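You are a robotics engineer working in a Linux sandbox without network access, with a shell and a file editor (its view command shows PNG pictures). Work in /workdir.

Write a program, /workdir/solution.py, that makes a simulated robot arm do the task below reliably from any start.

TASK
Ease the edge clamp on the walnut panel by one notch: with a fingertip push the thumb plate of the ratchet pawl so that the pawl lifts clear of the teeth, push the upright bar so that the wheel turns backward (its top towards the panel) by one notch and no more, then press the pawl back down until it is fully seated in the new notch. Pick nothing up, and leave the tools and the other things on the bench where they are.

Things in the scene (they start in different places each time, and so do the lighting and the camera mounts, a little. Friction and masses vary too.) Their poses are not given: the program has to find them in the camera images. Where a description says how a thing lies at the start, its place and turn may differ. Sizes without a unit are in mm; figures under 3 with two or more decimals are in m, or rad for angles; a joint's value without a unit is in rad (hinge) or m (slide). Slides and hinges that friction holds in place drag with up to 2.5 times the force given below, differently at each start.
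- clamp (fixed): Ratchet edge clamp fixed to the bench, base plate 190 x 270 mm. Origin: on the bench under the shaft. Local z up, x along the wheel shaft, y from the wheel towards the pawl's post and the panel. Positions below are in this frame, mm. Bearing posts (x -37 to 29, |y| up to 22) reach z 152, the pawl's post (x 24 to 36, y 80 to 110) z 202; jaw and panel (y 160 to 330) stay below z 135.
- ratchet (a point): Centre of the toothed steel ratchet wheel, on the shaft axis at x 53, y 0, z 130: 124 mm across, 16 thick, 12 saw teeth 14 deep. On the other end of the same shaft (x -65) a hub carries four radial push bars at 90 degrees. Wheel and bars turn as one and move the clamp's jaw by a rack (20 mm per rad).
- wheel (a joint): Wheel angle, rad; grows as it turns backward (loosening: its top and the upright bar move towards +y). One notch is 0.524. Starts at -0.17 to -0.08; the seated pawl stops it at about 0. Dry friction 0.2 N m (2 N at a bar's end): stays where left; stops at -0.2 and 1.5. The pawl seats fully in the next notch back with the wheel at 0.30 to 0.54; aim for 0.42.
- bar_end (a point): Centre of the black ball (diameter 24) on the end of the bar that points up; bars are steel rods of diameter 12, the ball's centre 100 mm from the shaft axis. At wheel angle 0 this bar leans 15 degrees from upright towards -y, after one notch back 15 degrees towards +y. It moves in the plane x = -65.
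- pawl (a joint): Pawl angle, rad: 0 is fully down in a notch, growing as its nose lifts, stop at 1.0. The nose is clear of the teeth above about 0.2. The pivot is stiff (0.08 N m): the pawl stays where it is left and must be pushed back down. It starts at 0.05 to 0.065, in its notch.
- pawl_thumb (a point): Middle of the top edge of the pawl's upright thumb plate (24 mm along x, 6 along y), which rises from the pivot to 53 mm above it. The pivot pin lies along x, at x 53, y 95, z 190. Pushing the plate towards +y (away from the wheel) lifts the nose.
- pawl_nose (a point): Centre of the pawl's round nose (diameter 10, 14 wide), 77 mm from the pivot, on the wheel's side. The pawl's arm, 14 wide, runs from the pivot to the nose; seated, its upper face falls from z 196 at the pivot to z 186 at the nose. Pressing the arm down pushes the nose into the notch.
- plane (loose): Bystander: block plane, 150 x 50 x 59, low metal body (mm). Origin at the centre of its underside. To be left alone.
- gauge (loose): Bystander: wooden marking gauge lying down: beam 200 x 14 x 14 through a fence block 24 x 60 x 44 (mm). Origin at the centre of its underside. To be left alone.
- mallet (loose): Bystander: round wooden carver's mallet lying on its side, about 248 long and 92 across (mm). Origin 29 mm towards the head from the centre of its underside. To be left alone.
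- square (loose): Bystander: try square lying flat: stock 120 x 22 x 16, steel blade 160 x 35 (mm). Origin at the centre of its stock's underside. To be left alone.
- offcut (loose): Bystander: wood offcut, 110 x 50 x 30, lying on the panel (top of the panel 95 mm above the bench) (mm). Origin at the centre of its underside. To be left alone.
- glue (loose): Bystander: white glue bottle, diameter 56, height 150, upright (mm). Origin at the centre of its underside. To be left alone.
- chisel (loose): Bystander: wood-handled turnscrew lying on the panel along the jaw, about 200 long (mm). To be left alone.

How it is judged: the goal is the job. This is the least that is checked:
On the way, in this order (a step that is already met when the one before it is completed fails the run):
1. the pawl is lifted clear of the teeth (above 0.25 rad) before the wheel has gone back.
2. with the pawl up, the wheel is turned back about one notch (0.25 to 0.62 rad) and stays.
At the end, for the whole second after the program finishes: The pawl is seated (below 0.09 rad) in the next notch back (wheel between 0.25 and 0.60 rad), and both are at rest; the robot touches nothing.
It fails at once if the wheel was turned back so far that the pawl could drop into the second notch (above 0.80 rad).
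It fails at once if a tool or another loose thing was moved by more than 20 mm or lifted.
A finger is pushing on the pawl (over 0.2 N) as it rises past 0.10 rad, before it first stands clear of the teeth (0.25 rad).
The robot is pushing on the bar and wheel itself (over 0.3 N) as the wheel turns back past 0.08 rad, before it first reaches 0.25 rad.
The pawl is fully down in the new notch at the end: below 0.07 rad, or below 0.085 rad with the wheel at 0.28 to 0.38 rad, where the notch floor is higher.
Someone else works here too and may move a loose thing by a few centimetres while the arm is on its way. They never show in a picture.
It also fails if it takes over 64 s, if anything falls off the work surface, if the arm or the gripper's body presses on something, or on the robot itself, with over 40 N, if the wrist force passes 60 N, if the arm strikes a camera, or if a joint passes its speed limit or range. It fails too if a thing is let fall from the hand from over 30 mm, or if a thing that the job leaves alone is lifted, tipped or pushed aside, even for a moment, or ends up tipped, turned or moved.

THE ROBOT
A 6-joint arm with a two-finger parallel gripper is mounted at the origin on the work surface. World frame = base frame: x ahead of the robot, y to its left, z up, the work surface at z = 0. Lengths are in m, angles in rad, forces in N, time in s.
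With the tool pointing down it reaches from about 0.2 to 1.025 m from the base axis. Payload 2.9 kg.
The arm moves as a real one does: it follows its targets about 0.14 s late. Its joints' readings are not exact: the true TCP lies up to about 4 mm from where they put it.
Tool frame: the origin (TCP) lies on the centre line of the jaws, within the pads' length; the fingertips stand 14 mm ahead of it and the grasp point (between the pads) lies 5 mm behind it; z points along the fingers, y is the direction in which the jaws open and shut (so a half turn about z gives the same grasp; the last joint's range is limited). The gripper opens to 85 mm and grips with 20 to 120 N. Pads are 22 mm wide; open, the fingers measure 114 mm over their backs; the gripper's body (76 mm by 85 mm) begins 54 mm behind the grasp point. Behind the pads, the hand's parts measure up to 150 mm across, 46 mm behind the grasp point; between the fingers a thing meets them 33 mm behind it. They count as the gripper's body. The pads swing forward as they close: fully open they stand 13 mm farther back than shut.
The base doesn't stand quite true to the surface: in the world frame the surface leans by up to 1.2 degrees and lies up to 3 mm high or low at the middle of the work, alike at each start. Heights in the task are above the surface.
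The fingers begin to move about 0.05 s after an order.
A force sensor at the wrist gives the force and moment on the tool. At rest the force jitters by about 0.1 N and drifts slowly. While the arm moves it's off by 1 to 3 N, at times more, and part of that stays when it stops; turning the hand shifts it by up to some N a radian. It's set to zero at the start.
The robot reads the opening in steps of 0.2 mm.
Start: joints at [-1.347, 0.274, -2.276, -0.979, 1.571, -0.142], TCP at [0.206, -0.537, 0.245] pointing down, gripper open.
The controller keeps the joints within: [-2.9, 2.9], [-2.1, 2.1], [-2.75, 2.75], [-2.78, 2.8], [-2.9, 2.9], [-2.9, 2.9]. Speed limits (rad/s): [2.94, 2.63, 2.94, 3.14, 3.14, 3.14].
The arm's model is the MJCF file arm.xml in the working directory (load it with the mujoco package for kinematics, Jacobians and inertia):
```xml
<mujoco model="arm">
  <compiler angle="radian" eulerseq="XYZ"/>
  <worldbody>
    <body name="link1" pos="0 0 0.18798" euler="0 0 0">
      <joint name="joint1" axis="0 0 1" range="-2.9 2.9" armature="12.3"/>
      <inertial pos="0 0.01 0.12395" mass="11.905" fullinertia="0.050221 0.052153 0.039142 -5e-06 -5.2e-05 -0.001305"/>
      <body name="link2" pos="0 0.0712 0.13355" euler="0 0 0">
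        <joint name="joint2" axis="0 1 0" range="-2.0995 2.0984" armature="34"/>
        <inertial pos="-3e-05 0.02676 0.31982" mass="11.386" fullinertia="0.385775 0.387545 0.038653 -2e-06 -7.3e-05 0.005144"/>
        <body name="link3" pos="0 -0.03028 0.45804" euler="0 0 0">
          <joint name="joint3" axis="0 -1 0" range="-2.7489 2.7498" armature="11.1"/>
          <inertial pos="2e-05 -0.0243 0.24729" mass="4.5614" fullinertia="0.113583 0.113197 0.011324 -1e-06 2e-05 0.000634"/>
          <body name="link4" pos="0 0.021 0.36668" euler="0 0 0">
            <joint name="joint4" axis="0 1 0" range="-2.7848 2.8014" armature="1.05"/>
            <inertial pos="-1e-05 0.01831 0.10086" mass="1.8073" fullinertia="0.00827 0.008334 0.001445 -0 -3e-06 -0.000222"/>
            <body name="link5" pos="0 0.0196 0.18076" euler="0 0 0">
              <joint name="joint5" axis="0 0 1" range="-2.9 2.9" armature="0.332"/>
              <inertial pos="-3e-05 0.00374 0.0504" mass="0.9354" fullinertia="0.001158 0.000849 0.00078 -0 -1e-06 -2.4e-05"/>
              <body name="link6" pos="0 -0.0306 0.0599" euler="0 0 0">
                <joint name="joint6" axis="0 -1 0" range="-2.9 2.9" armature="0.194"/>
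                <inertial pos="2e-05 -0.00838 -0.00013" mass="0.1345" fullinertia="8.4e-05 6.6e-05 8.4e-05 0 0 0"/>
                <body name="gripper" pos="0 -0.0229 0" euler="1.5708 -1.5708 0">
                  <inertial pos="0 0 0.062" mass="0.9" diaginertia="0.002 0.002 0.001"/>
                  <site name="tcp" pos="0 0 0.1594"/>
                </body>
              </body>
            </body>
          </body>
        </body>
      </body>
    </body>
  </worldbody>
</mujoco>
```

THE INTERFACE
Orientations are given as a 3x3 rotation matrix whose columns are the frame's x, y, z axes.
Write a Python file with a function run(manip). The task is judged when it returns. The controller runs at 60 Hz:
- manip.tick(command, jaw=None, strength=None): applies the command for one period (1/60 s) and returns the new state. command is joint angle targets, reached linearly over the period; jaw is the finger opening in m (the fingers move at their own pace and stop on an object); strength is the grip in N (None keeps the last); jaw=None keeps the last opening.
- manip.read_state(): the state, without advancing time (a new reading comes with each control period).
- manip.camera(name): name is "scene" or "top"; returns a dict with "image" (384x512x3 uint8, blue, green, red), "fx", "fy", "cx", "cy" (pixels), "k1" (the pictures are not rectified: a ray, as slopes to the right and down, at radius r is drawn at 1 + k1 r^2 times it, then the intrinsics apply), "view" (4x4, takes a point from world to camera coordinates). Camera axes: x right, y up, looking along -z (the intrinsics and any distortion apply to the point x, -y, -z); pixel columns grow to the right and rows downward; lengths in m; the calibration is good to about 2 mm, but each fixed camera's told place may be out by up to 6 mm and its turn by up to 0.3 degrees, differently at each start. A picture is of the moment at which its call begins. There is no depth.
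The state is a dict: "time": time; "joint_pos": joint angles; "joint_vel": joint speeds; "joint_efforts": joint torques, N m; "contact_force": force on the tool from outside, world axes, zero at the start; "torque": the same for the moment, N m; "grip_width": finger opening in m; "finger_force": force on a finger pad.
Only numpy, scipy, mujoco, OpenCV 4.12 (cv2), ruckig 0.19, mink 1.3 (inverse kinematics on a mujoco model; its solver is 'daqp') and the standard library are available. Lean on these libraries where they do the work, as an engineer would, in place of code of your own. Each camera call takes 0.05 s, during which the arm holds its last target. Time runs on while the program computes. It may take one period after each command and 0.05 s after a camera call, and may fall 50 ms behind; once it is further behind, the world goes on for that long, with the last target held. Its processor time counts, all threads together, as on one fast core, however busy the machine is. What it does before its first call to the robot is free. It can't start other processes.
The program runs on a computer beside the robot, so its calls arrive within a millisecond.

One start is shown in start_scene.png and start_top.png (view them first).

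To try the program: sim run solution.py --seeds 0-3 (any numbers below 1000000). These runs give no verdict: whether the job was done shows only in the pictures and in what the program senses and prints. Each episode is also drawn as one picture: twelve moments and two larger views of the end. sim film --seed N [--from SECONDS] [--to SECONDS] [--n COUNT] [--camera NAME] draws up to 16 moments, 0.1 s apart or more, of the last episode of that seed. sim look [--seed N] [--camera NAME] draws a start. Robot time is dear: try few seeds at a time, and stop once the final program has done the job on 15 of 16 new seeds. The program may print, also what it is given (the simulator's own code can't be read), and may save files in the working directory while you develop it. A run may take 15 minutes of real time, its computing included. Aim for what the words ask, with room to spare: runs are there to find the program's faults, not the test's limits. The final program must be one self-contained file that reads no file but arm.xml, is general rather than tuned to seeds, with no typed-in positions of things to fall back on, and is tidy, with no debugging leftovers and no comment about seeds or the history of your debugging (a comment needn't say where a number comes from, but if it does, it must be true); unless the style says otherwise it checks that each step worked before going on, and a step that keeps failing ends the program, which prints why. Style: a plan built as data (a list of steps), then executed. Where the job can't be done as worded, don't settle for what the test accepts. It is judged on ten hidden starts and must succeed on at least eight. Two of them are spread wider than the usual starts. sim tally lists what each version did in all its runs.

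```bash
cd /workdir; ls -la; sim --help; cat arm.xml | head -5; nproc
```

View /workdir/start_scene.png

View /workdir/start_top.png

```text
total 612
drwxr-xr-x  3 agent agent   4096 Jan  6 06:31 .
drwxr-xr-x 23 root  root    4096 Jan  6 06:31 ..
-rw-r--r--  1 agent agent   2091 Jan  1  1970 arm.xml
drwxr-xr-x  2 agent agent   4096 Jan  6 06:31 pics
-rw-r--r--  1 agent agent 327612 Jan  1  1970 start_scene.png
-rw-r--r--  1 agent agent 280042 Jan  1  1970 start_top.png
usage: sim [-h] {run,look,film,tally} ...

positional arguments:
  {run,look,film,tally}

options:
  -h, --help            show this help message and exit
<mujoco model="arm">
  <compiler angle="radian" eulerseq="XYZ"/>
  <worldbody>
    <body name="link1" pos="0 0 0.18798" euler="0 0 0">
      <joint name="joint1" axis="0 0 1" range="-2.9 2.9" armature="12.3"/>
4
```

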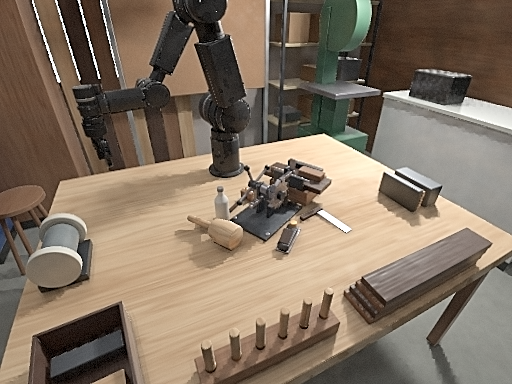

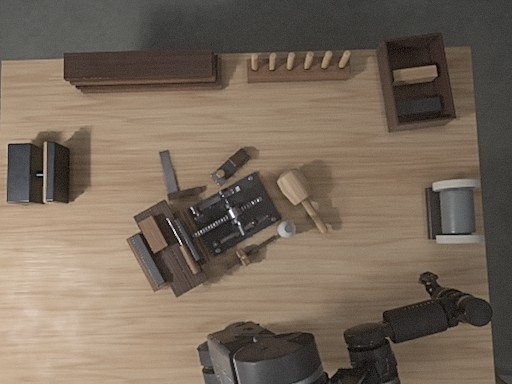

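```bash
cd /workdir; for c in run look film tally; do sim $c --help; done; ls pics; python -c "
import cv2
a=cv2.imread('start_scene.png')[140:270,180:360];b=cv2.imread('start_top.png')[150:310,120:320]
cv2.imwrite('a.png',cv2.resize(a,None,fx=6,fy=6,interpolation=cv2.INTER_CUBIC));cv2.imwrite('b.png',cv2.resize(b,None,fx=6,fy=6,interpolation=cv2.INTER_CUBIC))"; pip list 2>/dev/null
```

View /workdir/a.png

View /workdir/b.png

```text
usage: sim run [-h] [--seeds SEEDS] [--film] program

positional arguments:
  program

options:
  -h, --help     show this help message and exit
  --seeds SEEDS
  --film
usage: sim look [-h] [--seed SEED] [--camera CAMERA]

options:
  -h, --help       show this help message and exit
  --seed SEED
  --camera CAMERA
usage: sim film [-h] [--seed SEED] [--from START] [--to STOP] [--n N]
                [--camera CAMERA]

options:
  -h, --help       show this help message and exit
  --seed SEED
  --from START
  --to STOP
  --n N
  --camera CAMERA
usage: sim tally [-h] [program]

positional arguments:
  program

options:
  -h, --help  show this help message and exit
```

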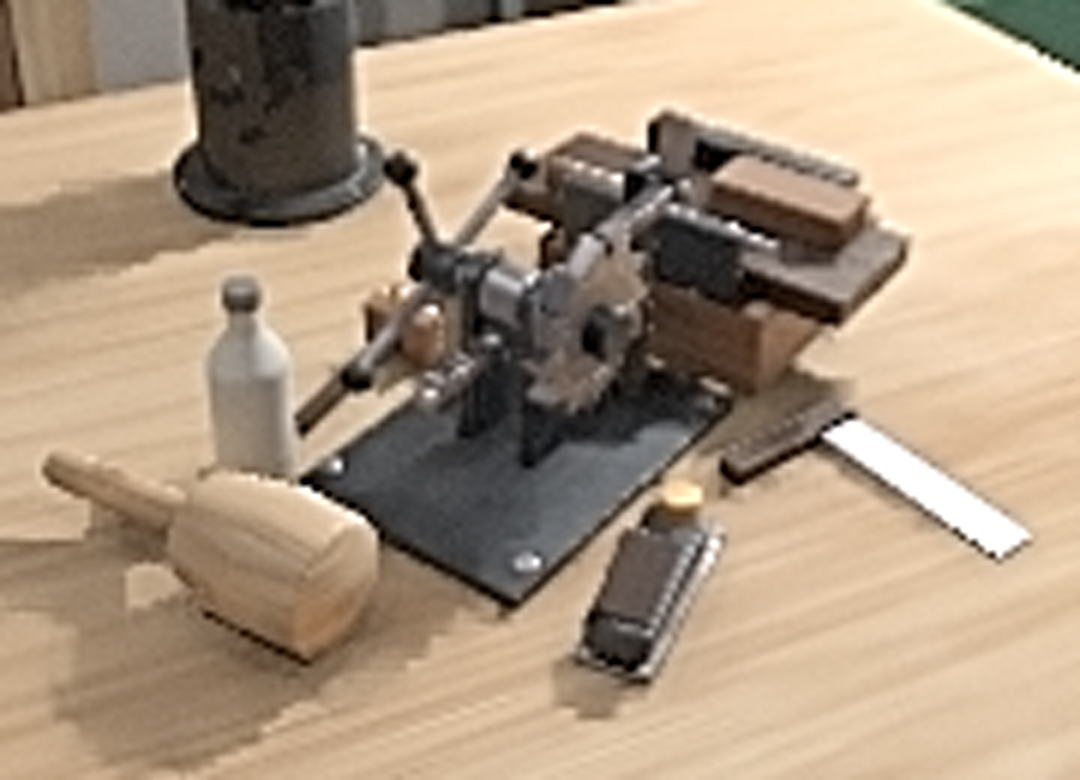

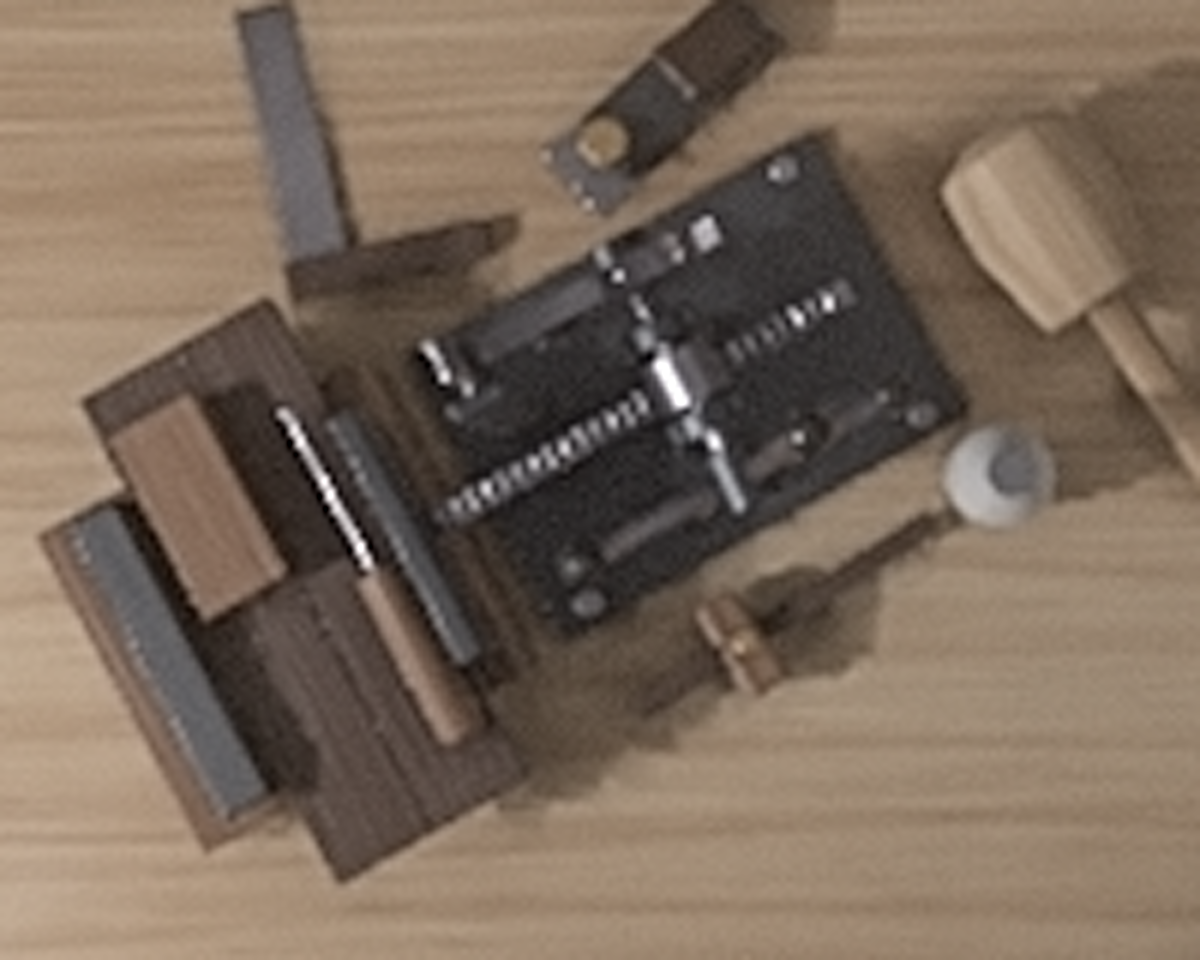

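```bash
cd /workdir; mkdir -p data; cat > cap.py <<'E'
import pickle, glob, numpy as np
def run(manip):
    d={'scene':[],'top':[]}
    for i in range(3):
        for n in d: d[n].append(manip.camera(n))
    d['state']=manip.read_state()
    k=len(glob.glob('data/c*.pkl'))
    import hashlib
    h=hashlib.md5(np.array(d['top'][0]['view']).tobytes()).hexdigest()[:6]
    pickle.dump(d,open(f'data/c_{h}.pkl','wb'))
    print(h)
    if k==0:
      for n in('scene','top'): print({a:b for a,b in d[n][0].items() if a!='image'})
      print(d['state'])
E
time sim run cap.py --seeds 0-11; ls data pics
```

```text
seed 0: ran (1.6 s)
  peaks (forces smoothed over 0.04 s; joint_speed as a share of its limit): {'wrist_N': 0.02, 'joint_speed': 0.0}
  printed:
    2910fb
seed 1: ran (1.6 s)
  peaks (forces smoothed over 0.04 s; joint_speed as a share of its limit): {'wrist_N': 0.02, 'joint_speed': 0.0}
  printed:
    b33774
    {'fx': 264.8672154418847, 'fy': 264.8672154418847, 'cx': 258.28068942565443, 'cy': 190.73477894613825, 'k1': -0.05094558326972756, 'view': array([[ 0.43555425,  0.90011304, -0.00943504, -0.18545991],
           [-0.4734867 ,  0.23800388,  0.84803567,  0.12114542],
           [ 0.76557354, -0.36489817,  0.52985515, -1.48370608],
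           [ 0.        ,  0.        ,  0.        ,  1.        ]])}
    {'fx': 414.26214556276625, 'fy': 414.26214556276625, 'cx': 256.06821962559167, 'cy': 200.00365573432114, 'k1': -0.00095428181898467, 'view': array([[-0.0200386 , -0.99972037,  0.01255502, -0.03466116],
           [ 0.99445535, -0.01863331,  0.10349566, -0.52358331],
           [-0.10323278,  0.01455931,  0.99455066, -1.42834524],
           [ 0.        ,  0.        ,  0.        ,  1.        ]])}
    {'time': 0.3, 'joint_pos': array([-1.34732196,  0.2742785 , -2.27615108, -0.97842569,  1.57081861,
           -0.14228521]), 'joint_vel': array([ 0.00061468, -0.00019386, -0.0006352 , -0.00051851, -0.00108315,
           -0.00055268]), 'joint_efforts': array([ 6.92992751e-01, -4.06130354e+01,  1.98121251e+01, -6.32102800e+00,
            1.18054564e-02, -1.60699641e-02]), 'contact_force': array([-0.06055637, -0.04441956, -0.00711656]), 'torque': array([-0.00171702, -0.00738167, -0.00879477]), 'finger_force': 0.0, 'grip_width': 0.085455}
seed 2: ran (1.6 s)
  peaks (forces smoothed over 0.04 s; joint_speed as a share of its limit): {'wrist_N': 0.02, 'joint_speed': 0.0}
  printed:
    bf85d7
seed 3: ran (1.6 s)
  peaks (forces smoothed over 0.04 s; joint_speed as a share of its limit): {'wrist_N': 0.02, 'joint_speed': 0.0}
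  printed:
    d8b358
seed 4: ran (1.6 s)
  peaks (forces smoothed over 0.04 s; joint_speed as a share of its limit): {'wrist_N': 0.02, 'joint_speed': 0.0}
  printed:
    d68f14
seed 5: ran (1.6 s)
  peaks (forces smoothed over 0.04 s; joint_speed as a share of its limit): {'wrist_N': 0.02, 'joint_speed': 0.0}
  printed:
    046caa
seed 6: ran (1.6 s)
  peaks (forces smoothed over 0.04 s; joint_speed as a share of its limit): {'wrist_N': 0.02, 'joint_speed': 0.0}
  printed:
    afc984
seed 7: ran (1.6 s)
  peaks (forces smoothed over 0.04 s; joint_speed as a share of its limit): {'wrist_N': 0.02, 'joint_speed': 0.0}
  printed:
    7d424b
seed 8: ran (1.6 s)
  peaks (forces smoothed over 0.04 s; joint_speed as a share of its limit): {'wrist_N': 0.02, 'joint_speed': 0.0}
  printed:
    b9bf76
seed 9: ran (1.6 s)
  peaks (forces smoothed over 0.04 s; joint_speed as a share of its limit): {'wrist_N': 0.02, 'joint_speed': 0.0}
  printed:
    f3f56f
seed 10: ran (1.6 s)
  peaks (forces smoothed over 0.04 s; joint_speed as a share of its limit): {'wrist_N': 0.02, 'joint_speed': 0.0}
  printed:
    918516
seed 11: ran (1.6 s)
  peaks (forces smoothed over 0.04 s; joint_speed as a share of its limit): {'wrist_N': 0.02, 'joint_speed': 0.0}
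  printed:
    435130
12 run
data:
c_046caa.pkl
c_2910fb.pkl
c_435130.pkl
c_7d424b.pkl
c_918516.pkl
c_afc984.pkl
c_b33774.pkl
c_b9bf76.pkl
c_bf85d7.pkl
c_d68f14.pkl
c_d8b358.pkl
c_f3f56f.pkl

pics:

real	0m24.419s
user	0m0.039s
sys	0m0.009s
```

```bash
cd /workdir; i=0; for h in 2910fb b33774 bf85d7 d8b358 d68f14 046caa afc984 7d424b b9bf76 f3f56f 918516 435130; do mv data/c_$h.pkl data/s$i.pkl; i=$((i+1)); done
python -c "
import cv2,pickle,numpy as np
for n,sl in (('top',np.s_[80:360,80:400]),('scene',np.s_[90:300,130:400])):
  ims=[pickle.load(open(f'data/s{i}.pkl','rb'))[n][0]['image'][sl] for i in range(12)]
  m=np.vstack([np.hstack(ims[r*4:r*4+4]) for r in range(3)])
  cv2.imwrite(n+'_m.png',cv2.resize(m,None,fx=1.5,fy=1.5,interpolation=cv2.INTER_CUBIC))
for i in range(12):
  d=pickle.load(open(f'data/s{i}.pkl','rb'))
  print([ (np.linalg.inv(d[n][0]['view'])[:3,3].round(3), round(d[n][0]['fx']), np.std(d[n][0]['image'].astype(float)-d[n][1]['image']).round(2)) for n in ('top','scene')])
"
```

View /workdir/top_m.png

View /workdir/scene_m.png

```text
[(array([ 0.39 , -0.035,  1.454]), 414, np.float64(3.33)), (array([ 1.272, -0.381,  0.72 ]), 265, np.float64(3.43))]
[(array([ 0.373, -0.024,  1.475]), 414, np.float64(3.45)), (array([ 1.274, -0.403,  0.682]), 265, np.float64(2.98))]
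[(array([ 0.384, -0.007,  1.48 ]), 414, np.float64(3.64)), (array([ 1.291, -0.375,  0.705]), 265, np.float64(3.51))]
[(array([ 0.397, -0.023,  1.481]), 414, np.float64(3.54)), (array([ 1.29 , -0.391,  0.707]), 265, np.float64(3.62))]
[(array([ 0.374, -0.037,  1.479]), 414, np.float64(3.38)), (array([ 1.288, -0.366,  0.706]), 265, np.float64(3.47))]
[(array([ 0.382, -0.012,  1.466]), 414, np.float64(3.63)), (array([ 1.278, -0.394,  0.706]), 265, np.float64(3.35))]
[(array([ 0.41 , -0.038,  1.469]), 414, np.float64(3.72)), (array([ 1.273, -0.387,  0.712]), 265, np.float64(3.45))]
[(array([ 0.369, -0.033,  1.459]), 414, np.float64(3.37)), (array([ 1.265, -0.399,  0.681]), 265, np.float64(3.35))]
[(array([ 0.404, -0.015,  1.471]), 414, np.float64(4.09)), (array([ 1.305, -0.383,  0.68 ]), 265, np.float64(3.41))]
[(array([ 0.383, -0.024,  1.48 ]), 414, np.float64(3.33)), (array([ 1.279, -0.375,  0.692]), 265, np.float64(3.2))]
[(array([ 0.409, -0.033,  1.485]), 414, np.float64(3.64)), (array([ 1.275, -0.377,  0.704]), 265, np.float64(3.26))]
[(array([ 0.38 , -0.032,  1.486]), 414, np.float64(3.35)), (array([ 1.266, -0.365,  0.705]), 265, np.float64(3.32))]
```

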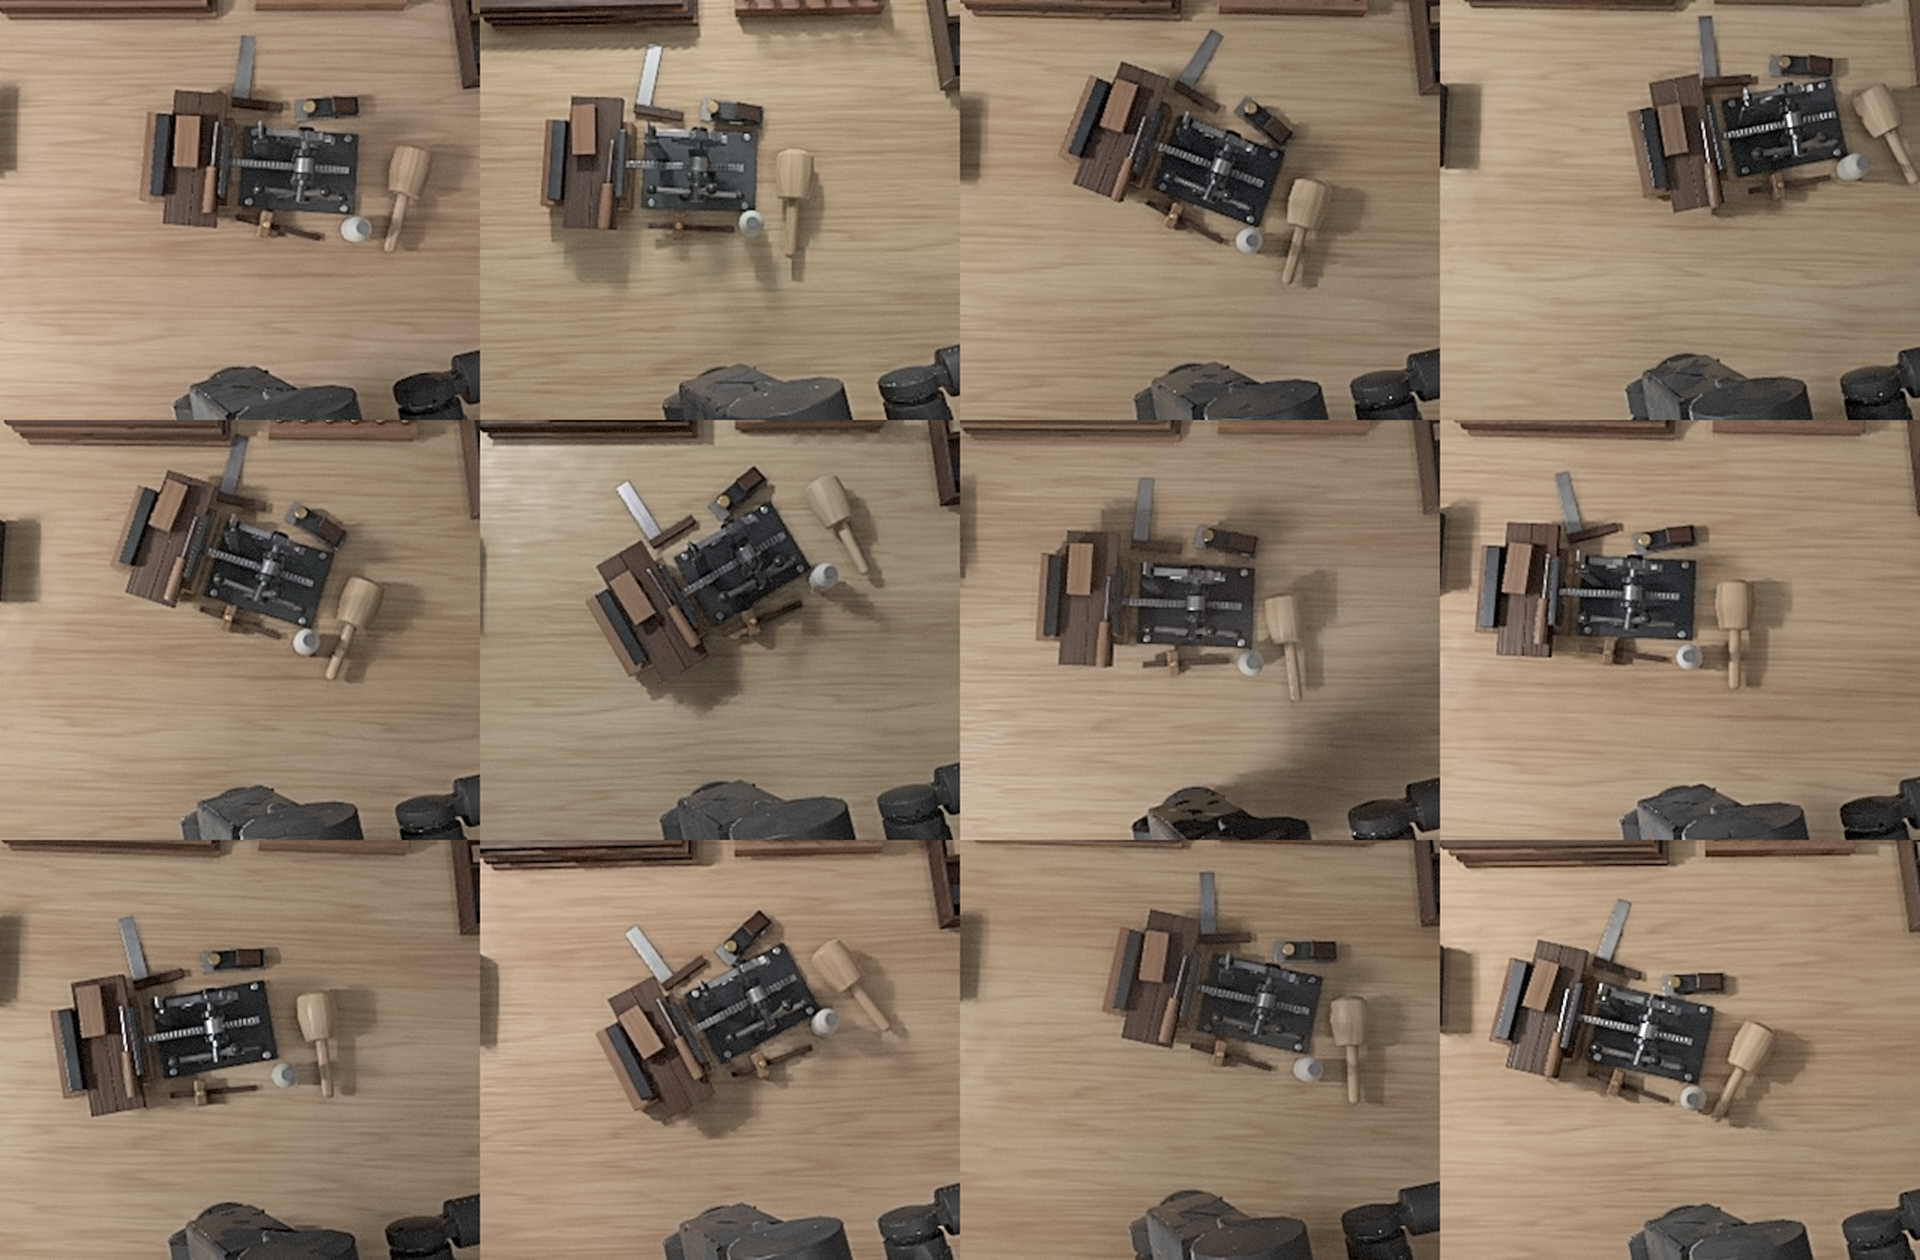

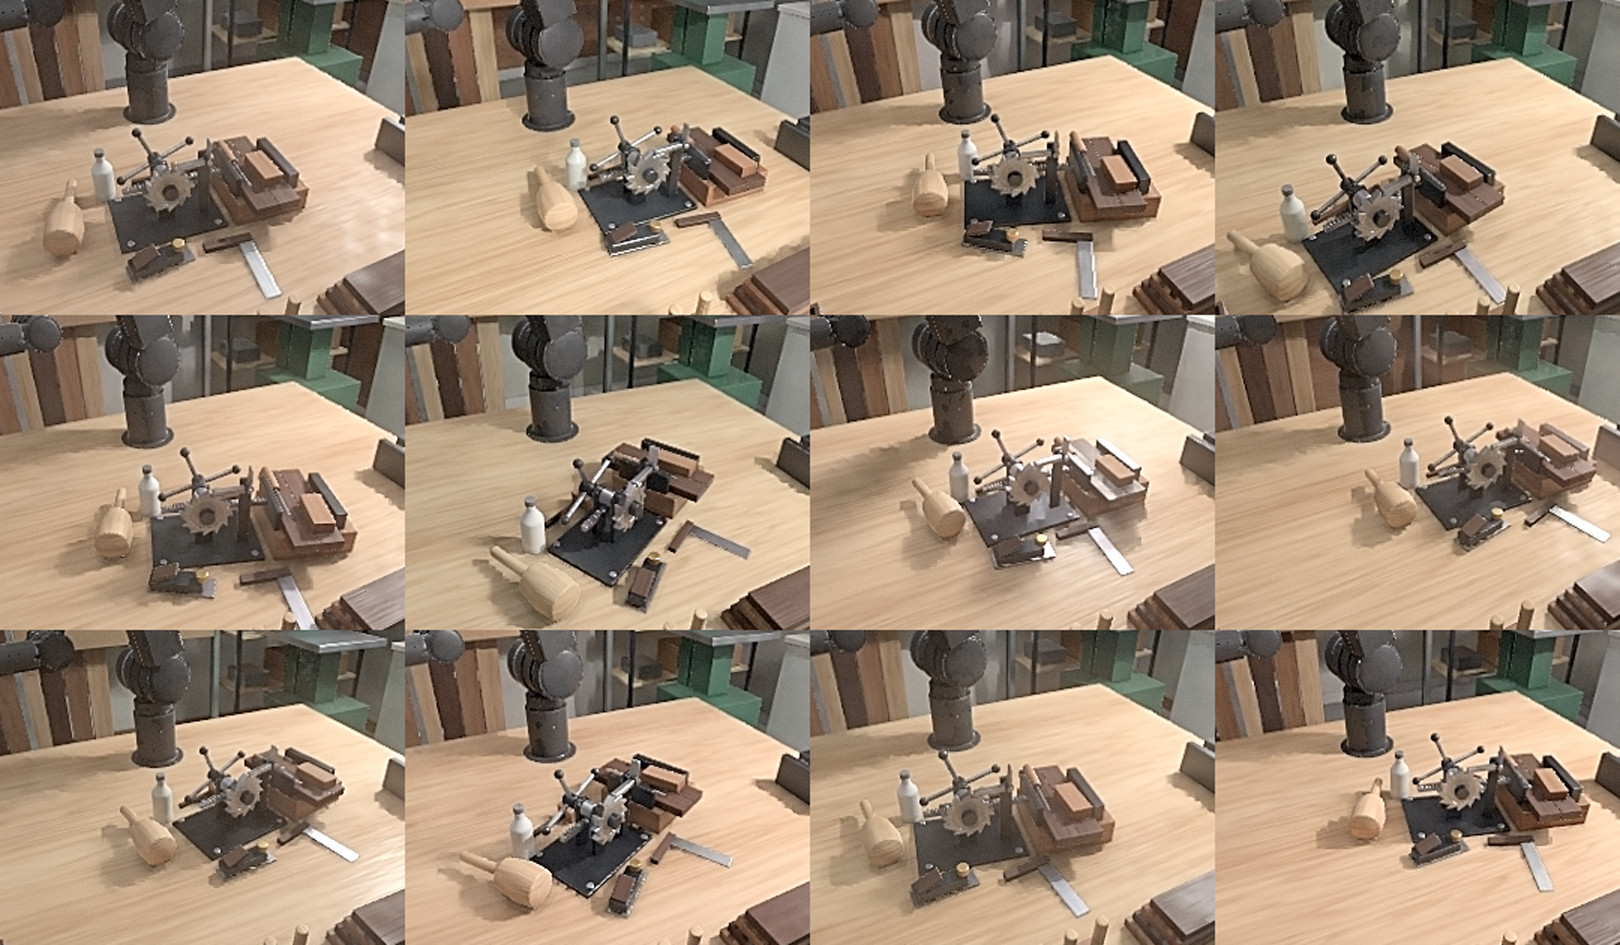

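```bash
cd /workdir; cat > vis.py <<'E'
import numpy as np, cv2, pickle
from scipy.ndimage import map_coordinates
from scipy.optimize import least_squares
def project(cam,P):
    P=np.asarray(P,float); V=np.asarray(cam['view'])
    c=P@V[:3,:3].T+V[:3,3]
    a=c[...,0]/-c[...,2]; b=c[...,1]/c[...,2]
    k=1+cam['k1']*(a*a+b*b)
    return np.stack([cam['fx']*a*k+cam['cx'],cam['fy']*b*k+cam['cy']],-1)
def sample(cam,img,P):
    uv=project(cam,P).astype(np.float32)
    return cv2.remap(img,uv[...,0],uv[...,1],cv2.INTER_CUBIC,borderMode=cv2.BORDER_REPLICATE)
def W(pose,p):
    c,s=np.cos(pose[2]),np.sin(pose[2]); p=np.asarray(p,float)
    return p@np.array([[c,s,0],[-s,c,0],[0,0,1]])+[pose[0],pose[1],0]
def load(i):
    d=pickle.load(open(f'data/s{i}.pkl','rb')); o={}
    for n in('top','scene'):
        o[n]=dict(d[n][0]); o[n]['image']=np.mean([c['image'] for c in d[n]],0).astype(np.float32)
    return o
def coarse(cam):
    st=.005
    X,Y=np.meshgrid(np.arange(.1,1.1,st),np.arange(-.6,.6,st),indexing='ij')
    im=sample(cam,cam['image'],np.stack([X,Y,0*X+.01],-1))
    b,g,r=cv2.split(cv2.GaussianBlur(im,(0,0),.8))
    warm=(r-b)/(r+b+10); bench=np.median(warm); lum=g/np.median(g)
    steel=np.clip(1.5-2*warm/bench,0,1).astype(np.float32)
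    u,v=np.meshgrid(*[np.arange(-40,41)*st]*2,indexing='ij')
    best=[]
    for yaw in np.radians(np.arange(-90,90,3)):
        x=u*np.cos(yaw)+v*np.sin(yaw); y=-u*np.sin(yaw)+v*np.cos(yaw)
        d=np.maximum(abs(x)-.095,abs(y)-.135)
        t=(d<0)/(d<0).sum()-((d>0)&(d<.025))/((d>0)&(d<.025)).sum()
        sc=cv2.filter2D(steel,-1,t.astype(np.float32))
        k=np.unravel_index(sc.argmax(),sc.shape); best.append((sc[k],X[k],Y[k],yaw))
    return max(best),steel
def refine(cam,pose,free=True):
    g=cam['image'][...,2]
    for it in range(3):
        rows=[];rhs=[]
        for n,h,l in(((1,0),.095,.135),((-1,0),.095,.135),((0,-1),.135,.095),((0,1),.135,.095)):
            n=np.array(n);t=np.array([-n[1],n[0]])
            s=np.arange(-l+.01,l-.009,.005); o=np.arange(-.012,.0121,.0005)
            p=s[:,None,None]*t+(h+o)[None,:,None]*n
            pr=sample(cam,g,W(pose,np.dstack([p,np.full(p.shape[:2],.01)])))
            gr=np.gradient(cv2.GaussianBlur(pr,(0,0),sigmaX=2,sigmaY=.5),axis=1)
            for si,gi in zip(s,gr):
                if n[1]==1: continue
                rows.append([n[0],n[1],-si,abs(n[0])]);rhs.append(o[gi.argmax()])
        A=np.array(rows);y=np.array(rhs)
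        r=least_squares(lambda x:A@x-y,np.zeros(4),loss='cauchy',f_scale=.001)
        pose=np.r_[W(pose,[r.x[0],r.x[1],0])[:2],pose[2]+r.x[2]]
    return pose,r.x[3],np.mean(abs(r.fun)<.0015)
if __name__=='__main__':
    poses=[];acc=[]
    for i in range(12):
        c=load(i);b,st=coarse(c['top']);p,w,inl=refine(c['top'],np.array(b[1:]))
        print(i,np.round(b,3),p.round(4),round(w*1e3,1),round(inl,2));poses.append(p)
        row=[]
        for z in(.01,.13,.195):
            y,x=np.meshgrid(np.arange(.2,-.2,-.0005),np.arange(.12,-.12,-.0005))
            row.append(sample(c['top'],c['top']['image'],W(p,np.dstack([x,y,0*x+z]))))
        acc.append(np.vstack(row))
    np.save('poses.npy',poses)
    m=np.clip((np.mean(acc,0)/255).clip(0)**.7*330,0,255).astype(np.uint8)
    for k in range(3):
        for y in range(-150,200,50): cv2.line(m,(400-2*y,k*480),(400-2*y,k*480+25),(0,0,255)); cv2.putText(m,str(y),(402-2*y,k*480+20),0,.4,(0,0,255))
        for x in range(-100,120,50): cv2.line(m,(0,k*480+240-2*x),(25,k*480+240-2*x),(0,0,255))
    cv2.imwrite('a.png',m)
E
python vis.py
```

View /workdir/a.png

```text
0 [ 0.873  0.555 -0.14   0.   ] [ 0.5524 -0.1414 -0.0797] 0.7 0.61
1 [0.855 0.555 0.06  0.   ] [ 0.5541  0.0606 -0.051 ] 2.9 0.57
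2 [ 0.868  0.56  -0.045 -0.314] [ 0.5564 -0.048  -0.3358] 1.8 0.66
3 [ 0.798  0.64  -0.22   0.209] [ 0.6361 -0.2216  0.2172] 0.8 0.77
4 [ 0.857  0.595 -0.05  -0.314] [ 0.5919 -0.0487 -0.2911] -0.5 0.62
5 [ 0.838  0.605 -0.05   0.524] [ 0.6052 -0.0543  0.5286] 0.3 0.66
6 [0.87  0.515 0.005 0.   ] [ 0.5159  0.0029 -0.0273] -0.4 0.82
7 [0.867 0.53  0.125 0.   ] [ 0.527   0.1243 -0.0114] -0.3 0.82
8 [0.885 0.5   0.05  0.209] [0.4996 0.0469 0.2046] -0.9 0.89
9 [ 0.815  0.58  -0.075  0.471] [ 0.5796 -0.0736  0.4615] 0.2 0.62
10 [ 0.839  0.54  -0.145 -0.209] [ 0.5414 -0.1482 -0.1892] 0.4 0.8
11 [ 0.833  0.495  0.095 -0.209] [ 0.4919  0.0898 -0.2216] -0.3 0.84
```

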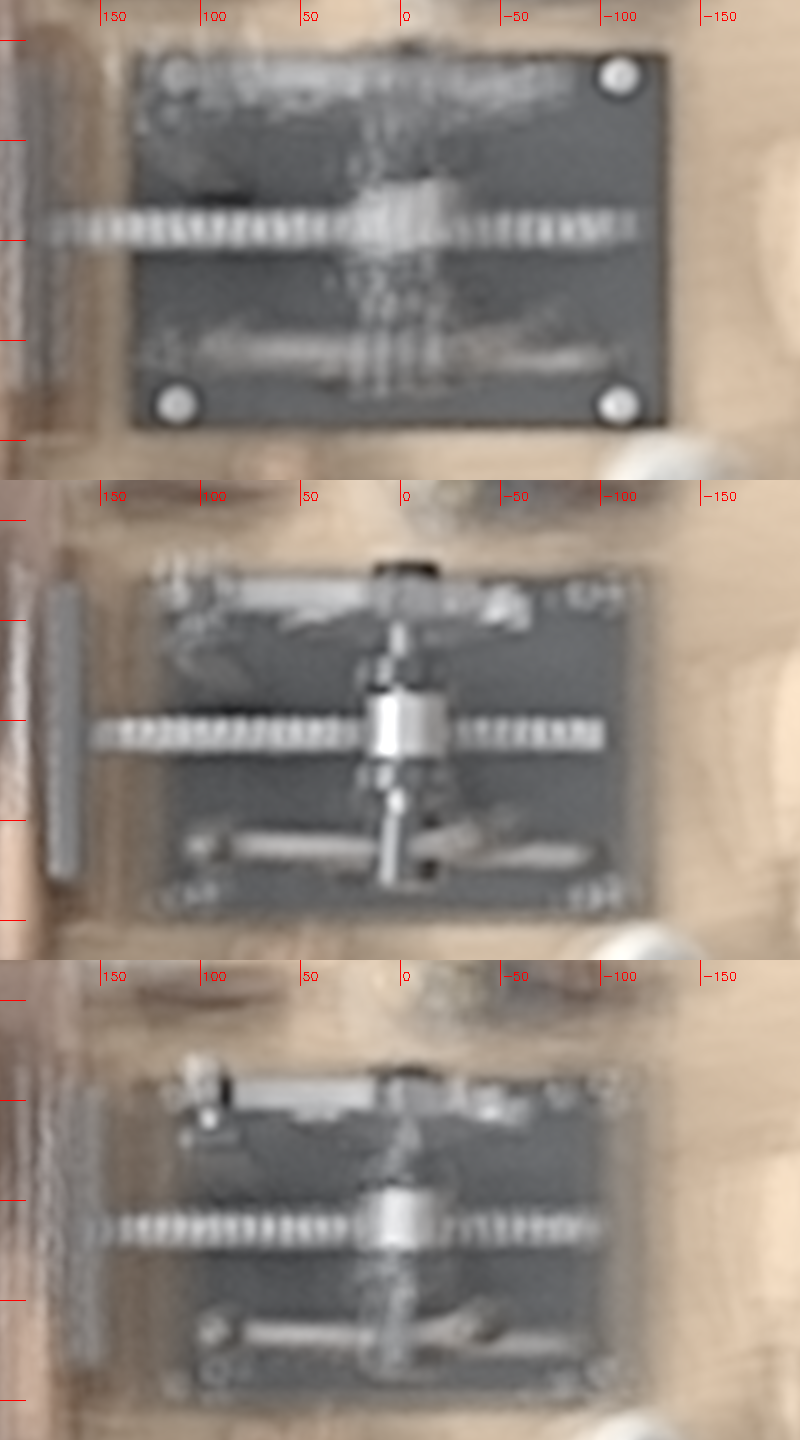

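```bash
cd /workdir; cat > ov.py <<'E'
from vis import *
poses=np.load('poses.npy');T=[]
for i in range(12):
    c=load(i)['scene'];p=poses[i]
    o=project(c,W(p,[0,.02,.12])).round().astype(int)-[50,45]
    im=cv2.resize(c['image'][o[1]:o[1]+90,o[0]:o[0]+100].astype(np.uint8),None,fx=5,fy=5,interpolation=cv2.INTER_CUBIC)
    def px(P): return ((project(c,W(p,np.array(P)/1e3))-o+.5)*5-.5).round().astype(np.int32)
    cv2.polylines(im,[px([[95,135,10],[95,-135,10],[-95,-135,10],[-95,135,10]])],True,(0,255,0))
    cv2.polylines(im,[px([[36,80,10],[36,80,202],[36,110,202],[36,110,10]])],True,(0,255,0))
    cv2.polylines(im,[px([[41,98,243],[65,98,243],[65,95,190],[60,19,180]])],False,(0,255,255))
    for k in range(4):
        a=-.125-.262+k*np.pi/2
        cv2.circle(im,tuple(map(int,px([-65,100*np.sin(a),130+100*np.cos(a)]))),3,(0,0,255),-1)
    cv2.circle(im,tuple(map(int,px([-65,0,130]))),3,(0,0,255),-1)
    cv2.circle(im,tuple(map(int,px([61,0,130]))),3,(0,0,255),-1)
    T.append(im)
cv2.imwrite('a.png',np.vstack([np.hstack(T[r*4:r*4+4]) for r in range(3)]))
E
python ov.py
```

View /workdir/a.png

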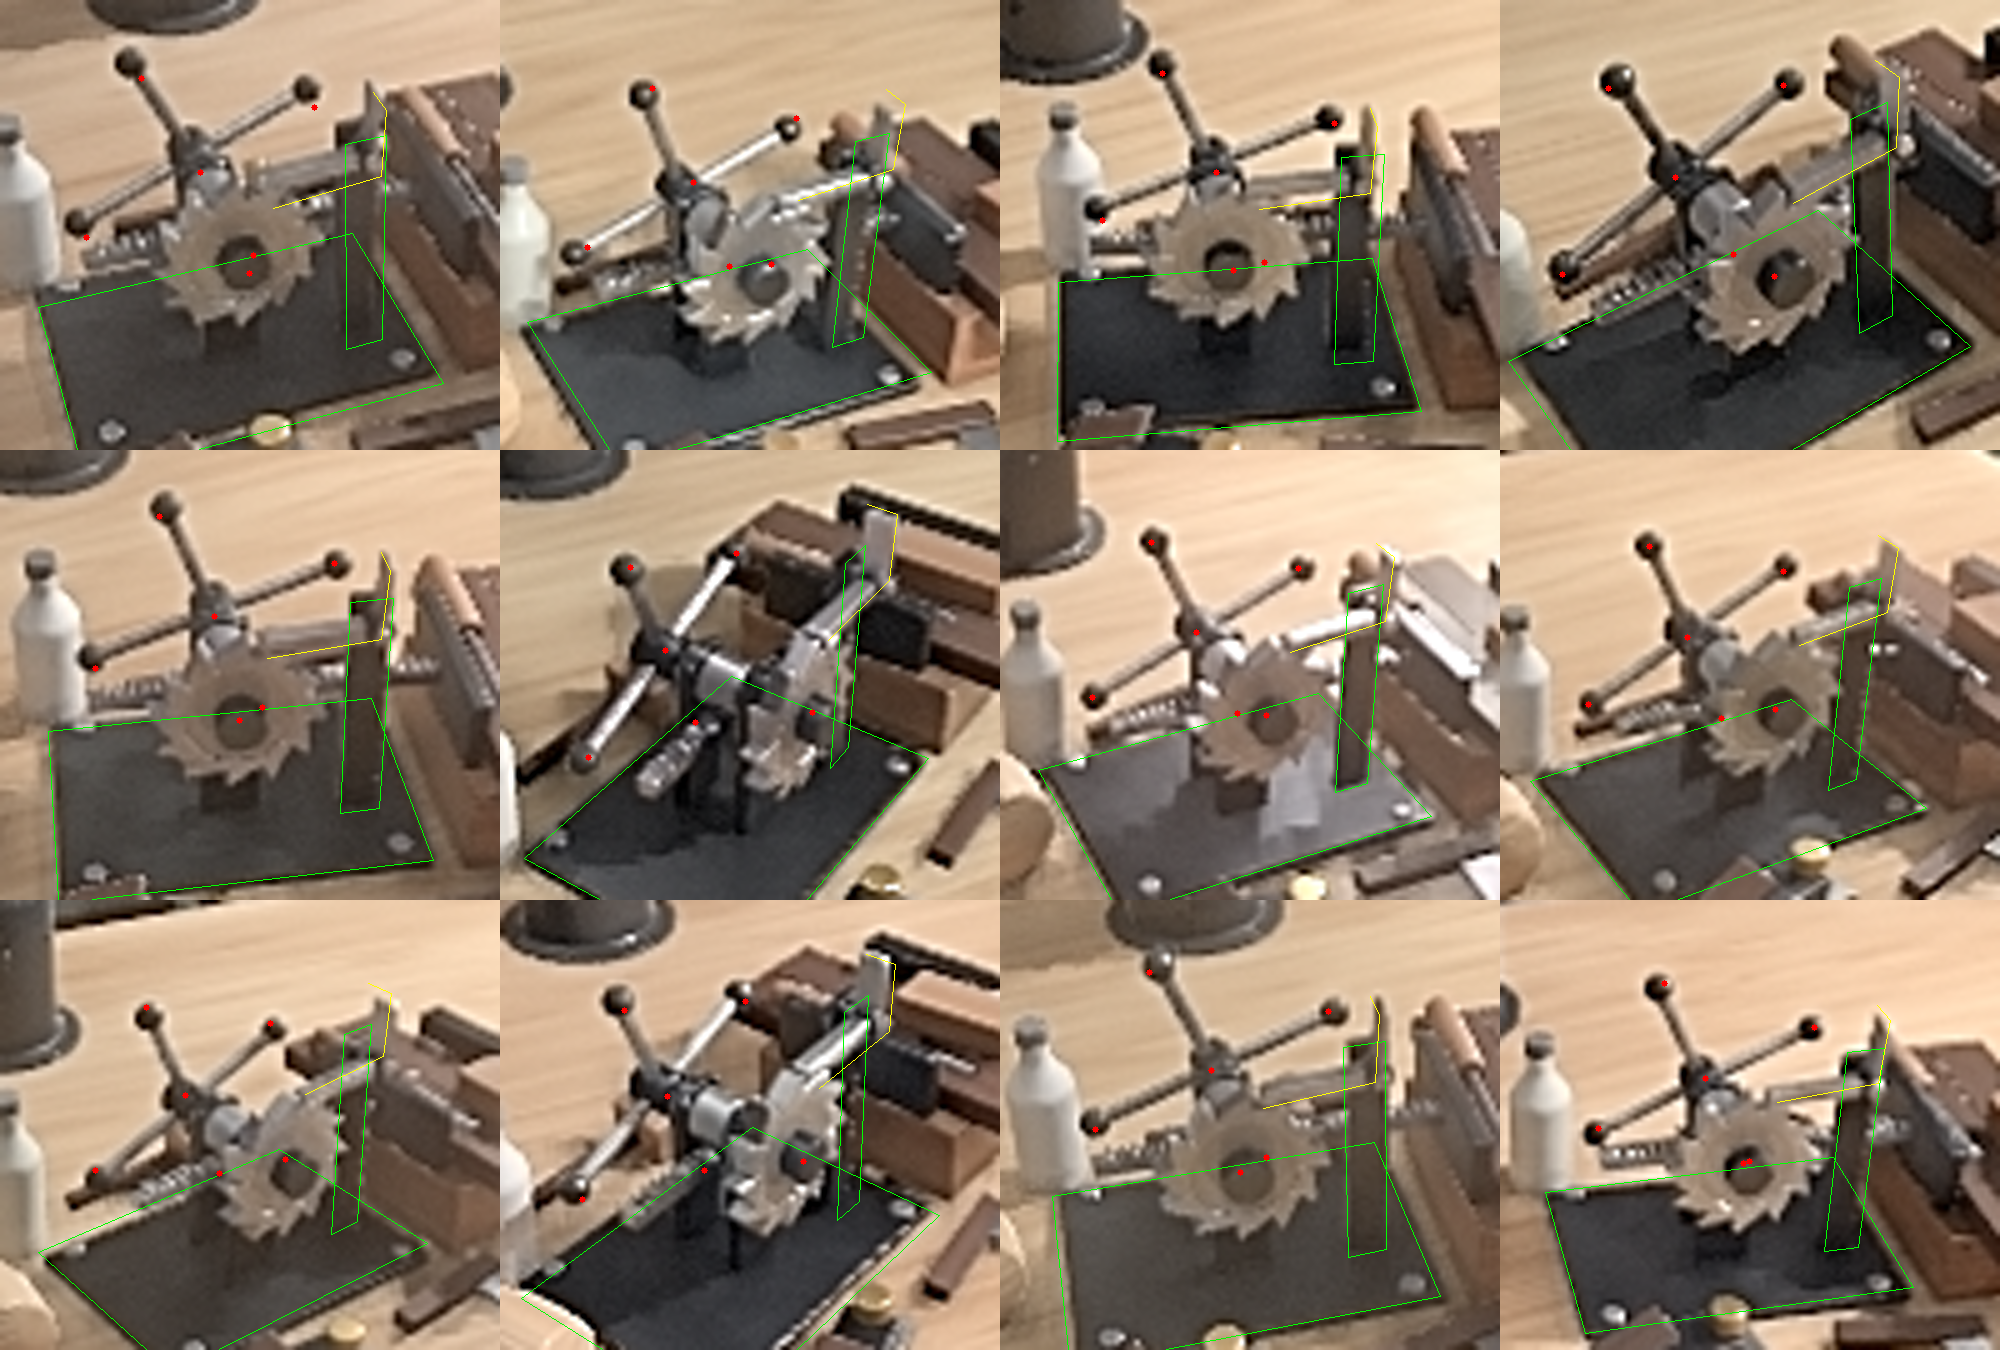

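```bash
cd /workdir; cat > wh.py <<'E'
from vis import *
import time
poses=np.load('poses.npy')
def bar(a,r):
    return np.stack([0*a*r-.065,r*np.sin(a),.13+r*np.cos(a)],-1)
def wheel(c,p,lo,hi):
    g=np.log(c['image'][...,2]+15)
    d=np.linalg.norm((c['view']@np.r_[W(p,[-.065,0,.2]),1])[2]); rad=c['fx']*.012/d
    ring=[cv2.warpAffine(cv2.GaussianBlur(g,(0,0),.8),np.float32([[1,0,1.6*rad*np.cos(t)],[0,1,1.6*rad*np.sin(t)]]),g.shape[::-1]) for t in np.arange(12)*np.pi/6]
    blob=np.percentile(ring,30,axis=0)-cv2.GaussianBlur(g,(0,0),rad*.45)
    th=np.arange(lo,hi,.01); a=th[:,None]-.262+np.array([-1,0,1])*np.pi/2
    uv=project(c,W(p,bar(a,.1)))
    sh=np.stack(np.meshgrid(*[np.arange(-6,6.1,.33)]*2),-1).reshape(-1,2)
    q=uv[:,None]+sh[None,:,None]
    v=map_coordinates(blob,[q[...,1],q[...,0]],order=1).clip(0)
    s=v.sum(-1);i,j=np.unravel_index(s.argmax(),s.shape)
    return th[i].round(3),sh[j].round(1),v[i,j].round(2), s[abs(th-th[i])>.1].max().round(2)
if __name__=='__main__':
  for i in range(12):
    t=time.time();print(i,wheel(load(i)['scene'],poses[i],-.4,.9),round(time.time()-t,2))
E
python wh.py; python -c "
import mujoco,numpy as np
m=mujoco.MjModel.from_xml_path('arm.xml');d=mujoco.MjData(m);d.qpos[:]=[-1.347, 0.274, -2.276, -0.979, 1.571, -0.142];mujoco.mj_forward(m,d);print(d.site_xpos,d.site_xmat.reshape(3,3))"
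```

```text
0 (np.float64(-0.15), array([-2. , -2.7]), array([0.79, 0.93, 0.86], dtype=float32), np.float32(1.38)) 0.16
1 (np.float64(-0.1), array([-3. ,  1.6]), array([0.38, 0.85, 0.77], dtype=float32), np.float32(1.31)) 0.15
2 (np.float64(-0.09), array([-1.7, -0.7]), array([0.95, 1.18, 1.44], dtype=float32), np.float32(2.12)) 0.13
3 (np.float64(-0.12), array([0.9, 0.3]), array([0.98, 1.15, 1.22], dtype=float32), np.float32(2.37)) 0.15
4 (np.float64(-0.07), array([-0.7, -0.4]), array([0.74, 0.84, 0.86], dtype=float32), np.float32(1.22)) 0.16
5 (np.float64(0.1), array([-5.7,  4.9]), array([0.79, 0.9 , 0.  ], dtype=float32), np.float32(1.45)) 0.16
6 (np.float64(-0.1), array([0.3, 0.3]), array([0.84, 0.92, 0.76], dtype=float32), np.float32(1.53)) 0.18
7 (np.float64(-0.14), array([-0.1, -0.4]), array([0.38, 0.97, 0.87], dtype=float32), np.float32(1.48)) 0.17
8 (np.float64(-0.15), array([0.6, 2.6]), array([0.51, 1.  , 0.73], dtype=float32), np.float32(1.46)) 0.14
9 (np.float64(-0.1), array([-1.7, -0.1]), array([0.64, 1.04, 0.54], dtype=float32), np.float32(1.68)) 0.16
10 (np.float64(-0.08), array([0.3, 0.3]), array([0.75, 0.36, 0.81], dtype=float32), np.float32(0.96)) 0.16
11 (np.float64(-0.15), array([-1.4,  1.3]), array([1.26, 1.23, 1.35], dtype=float32), np.float32(1.9)) 0.14
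[[ 0.20582001 -0.53675385  0.24517036]] [[ 3.57689613e-01 -9.33840520e-01  1.56822401e-04]
 [-9.33840517e-01 -3.57689570e-01  2.45109632e-04]
 [-1.72799569e-04 -2.34120282e-04 -9.99999958e-01]]
```

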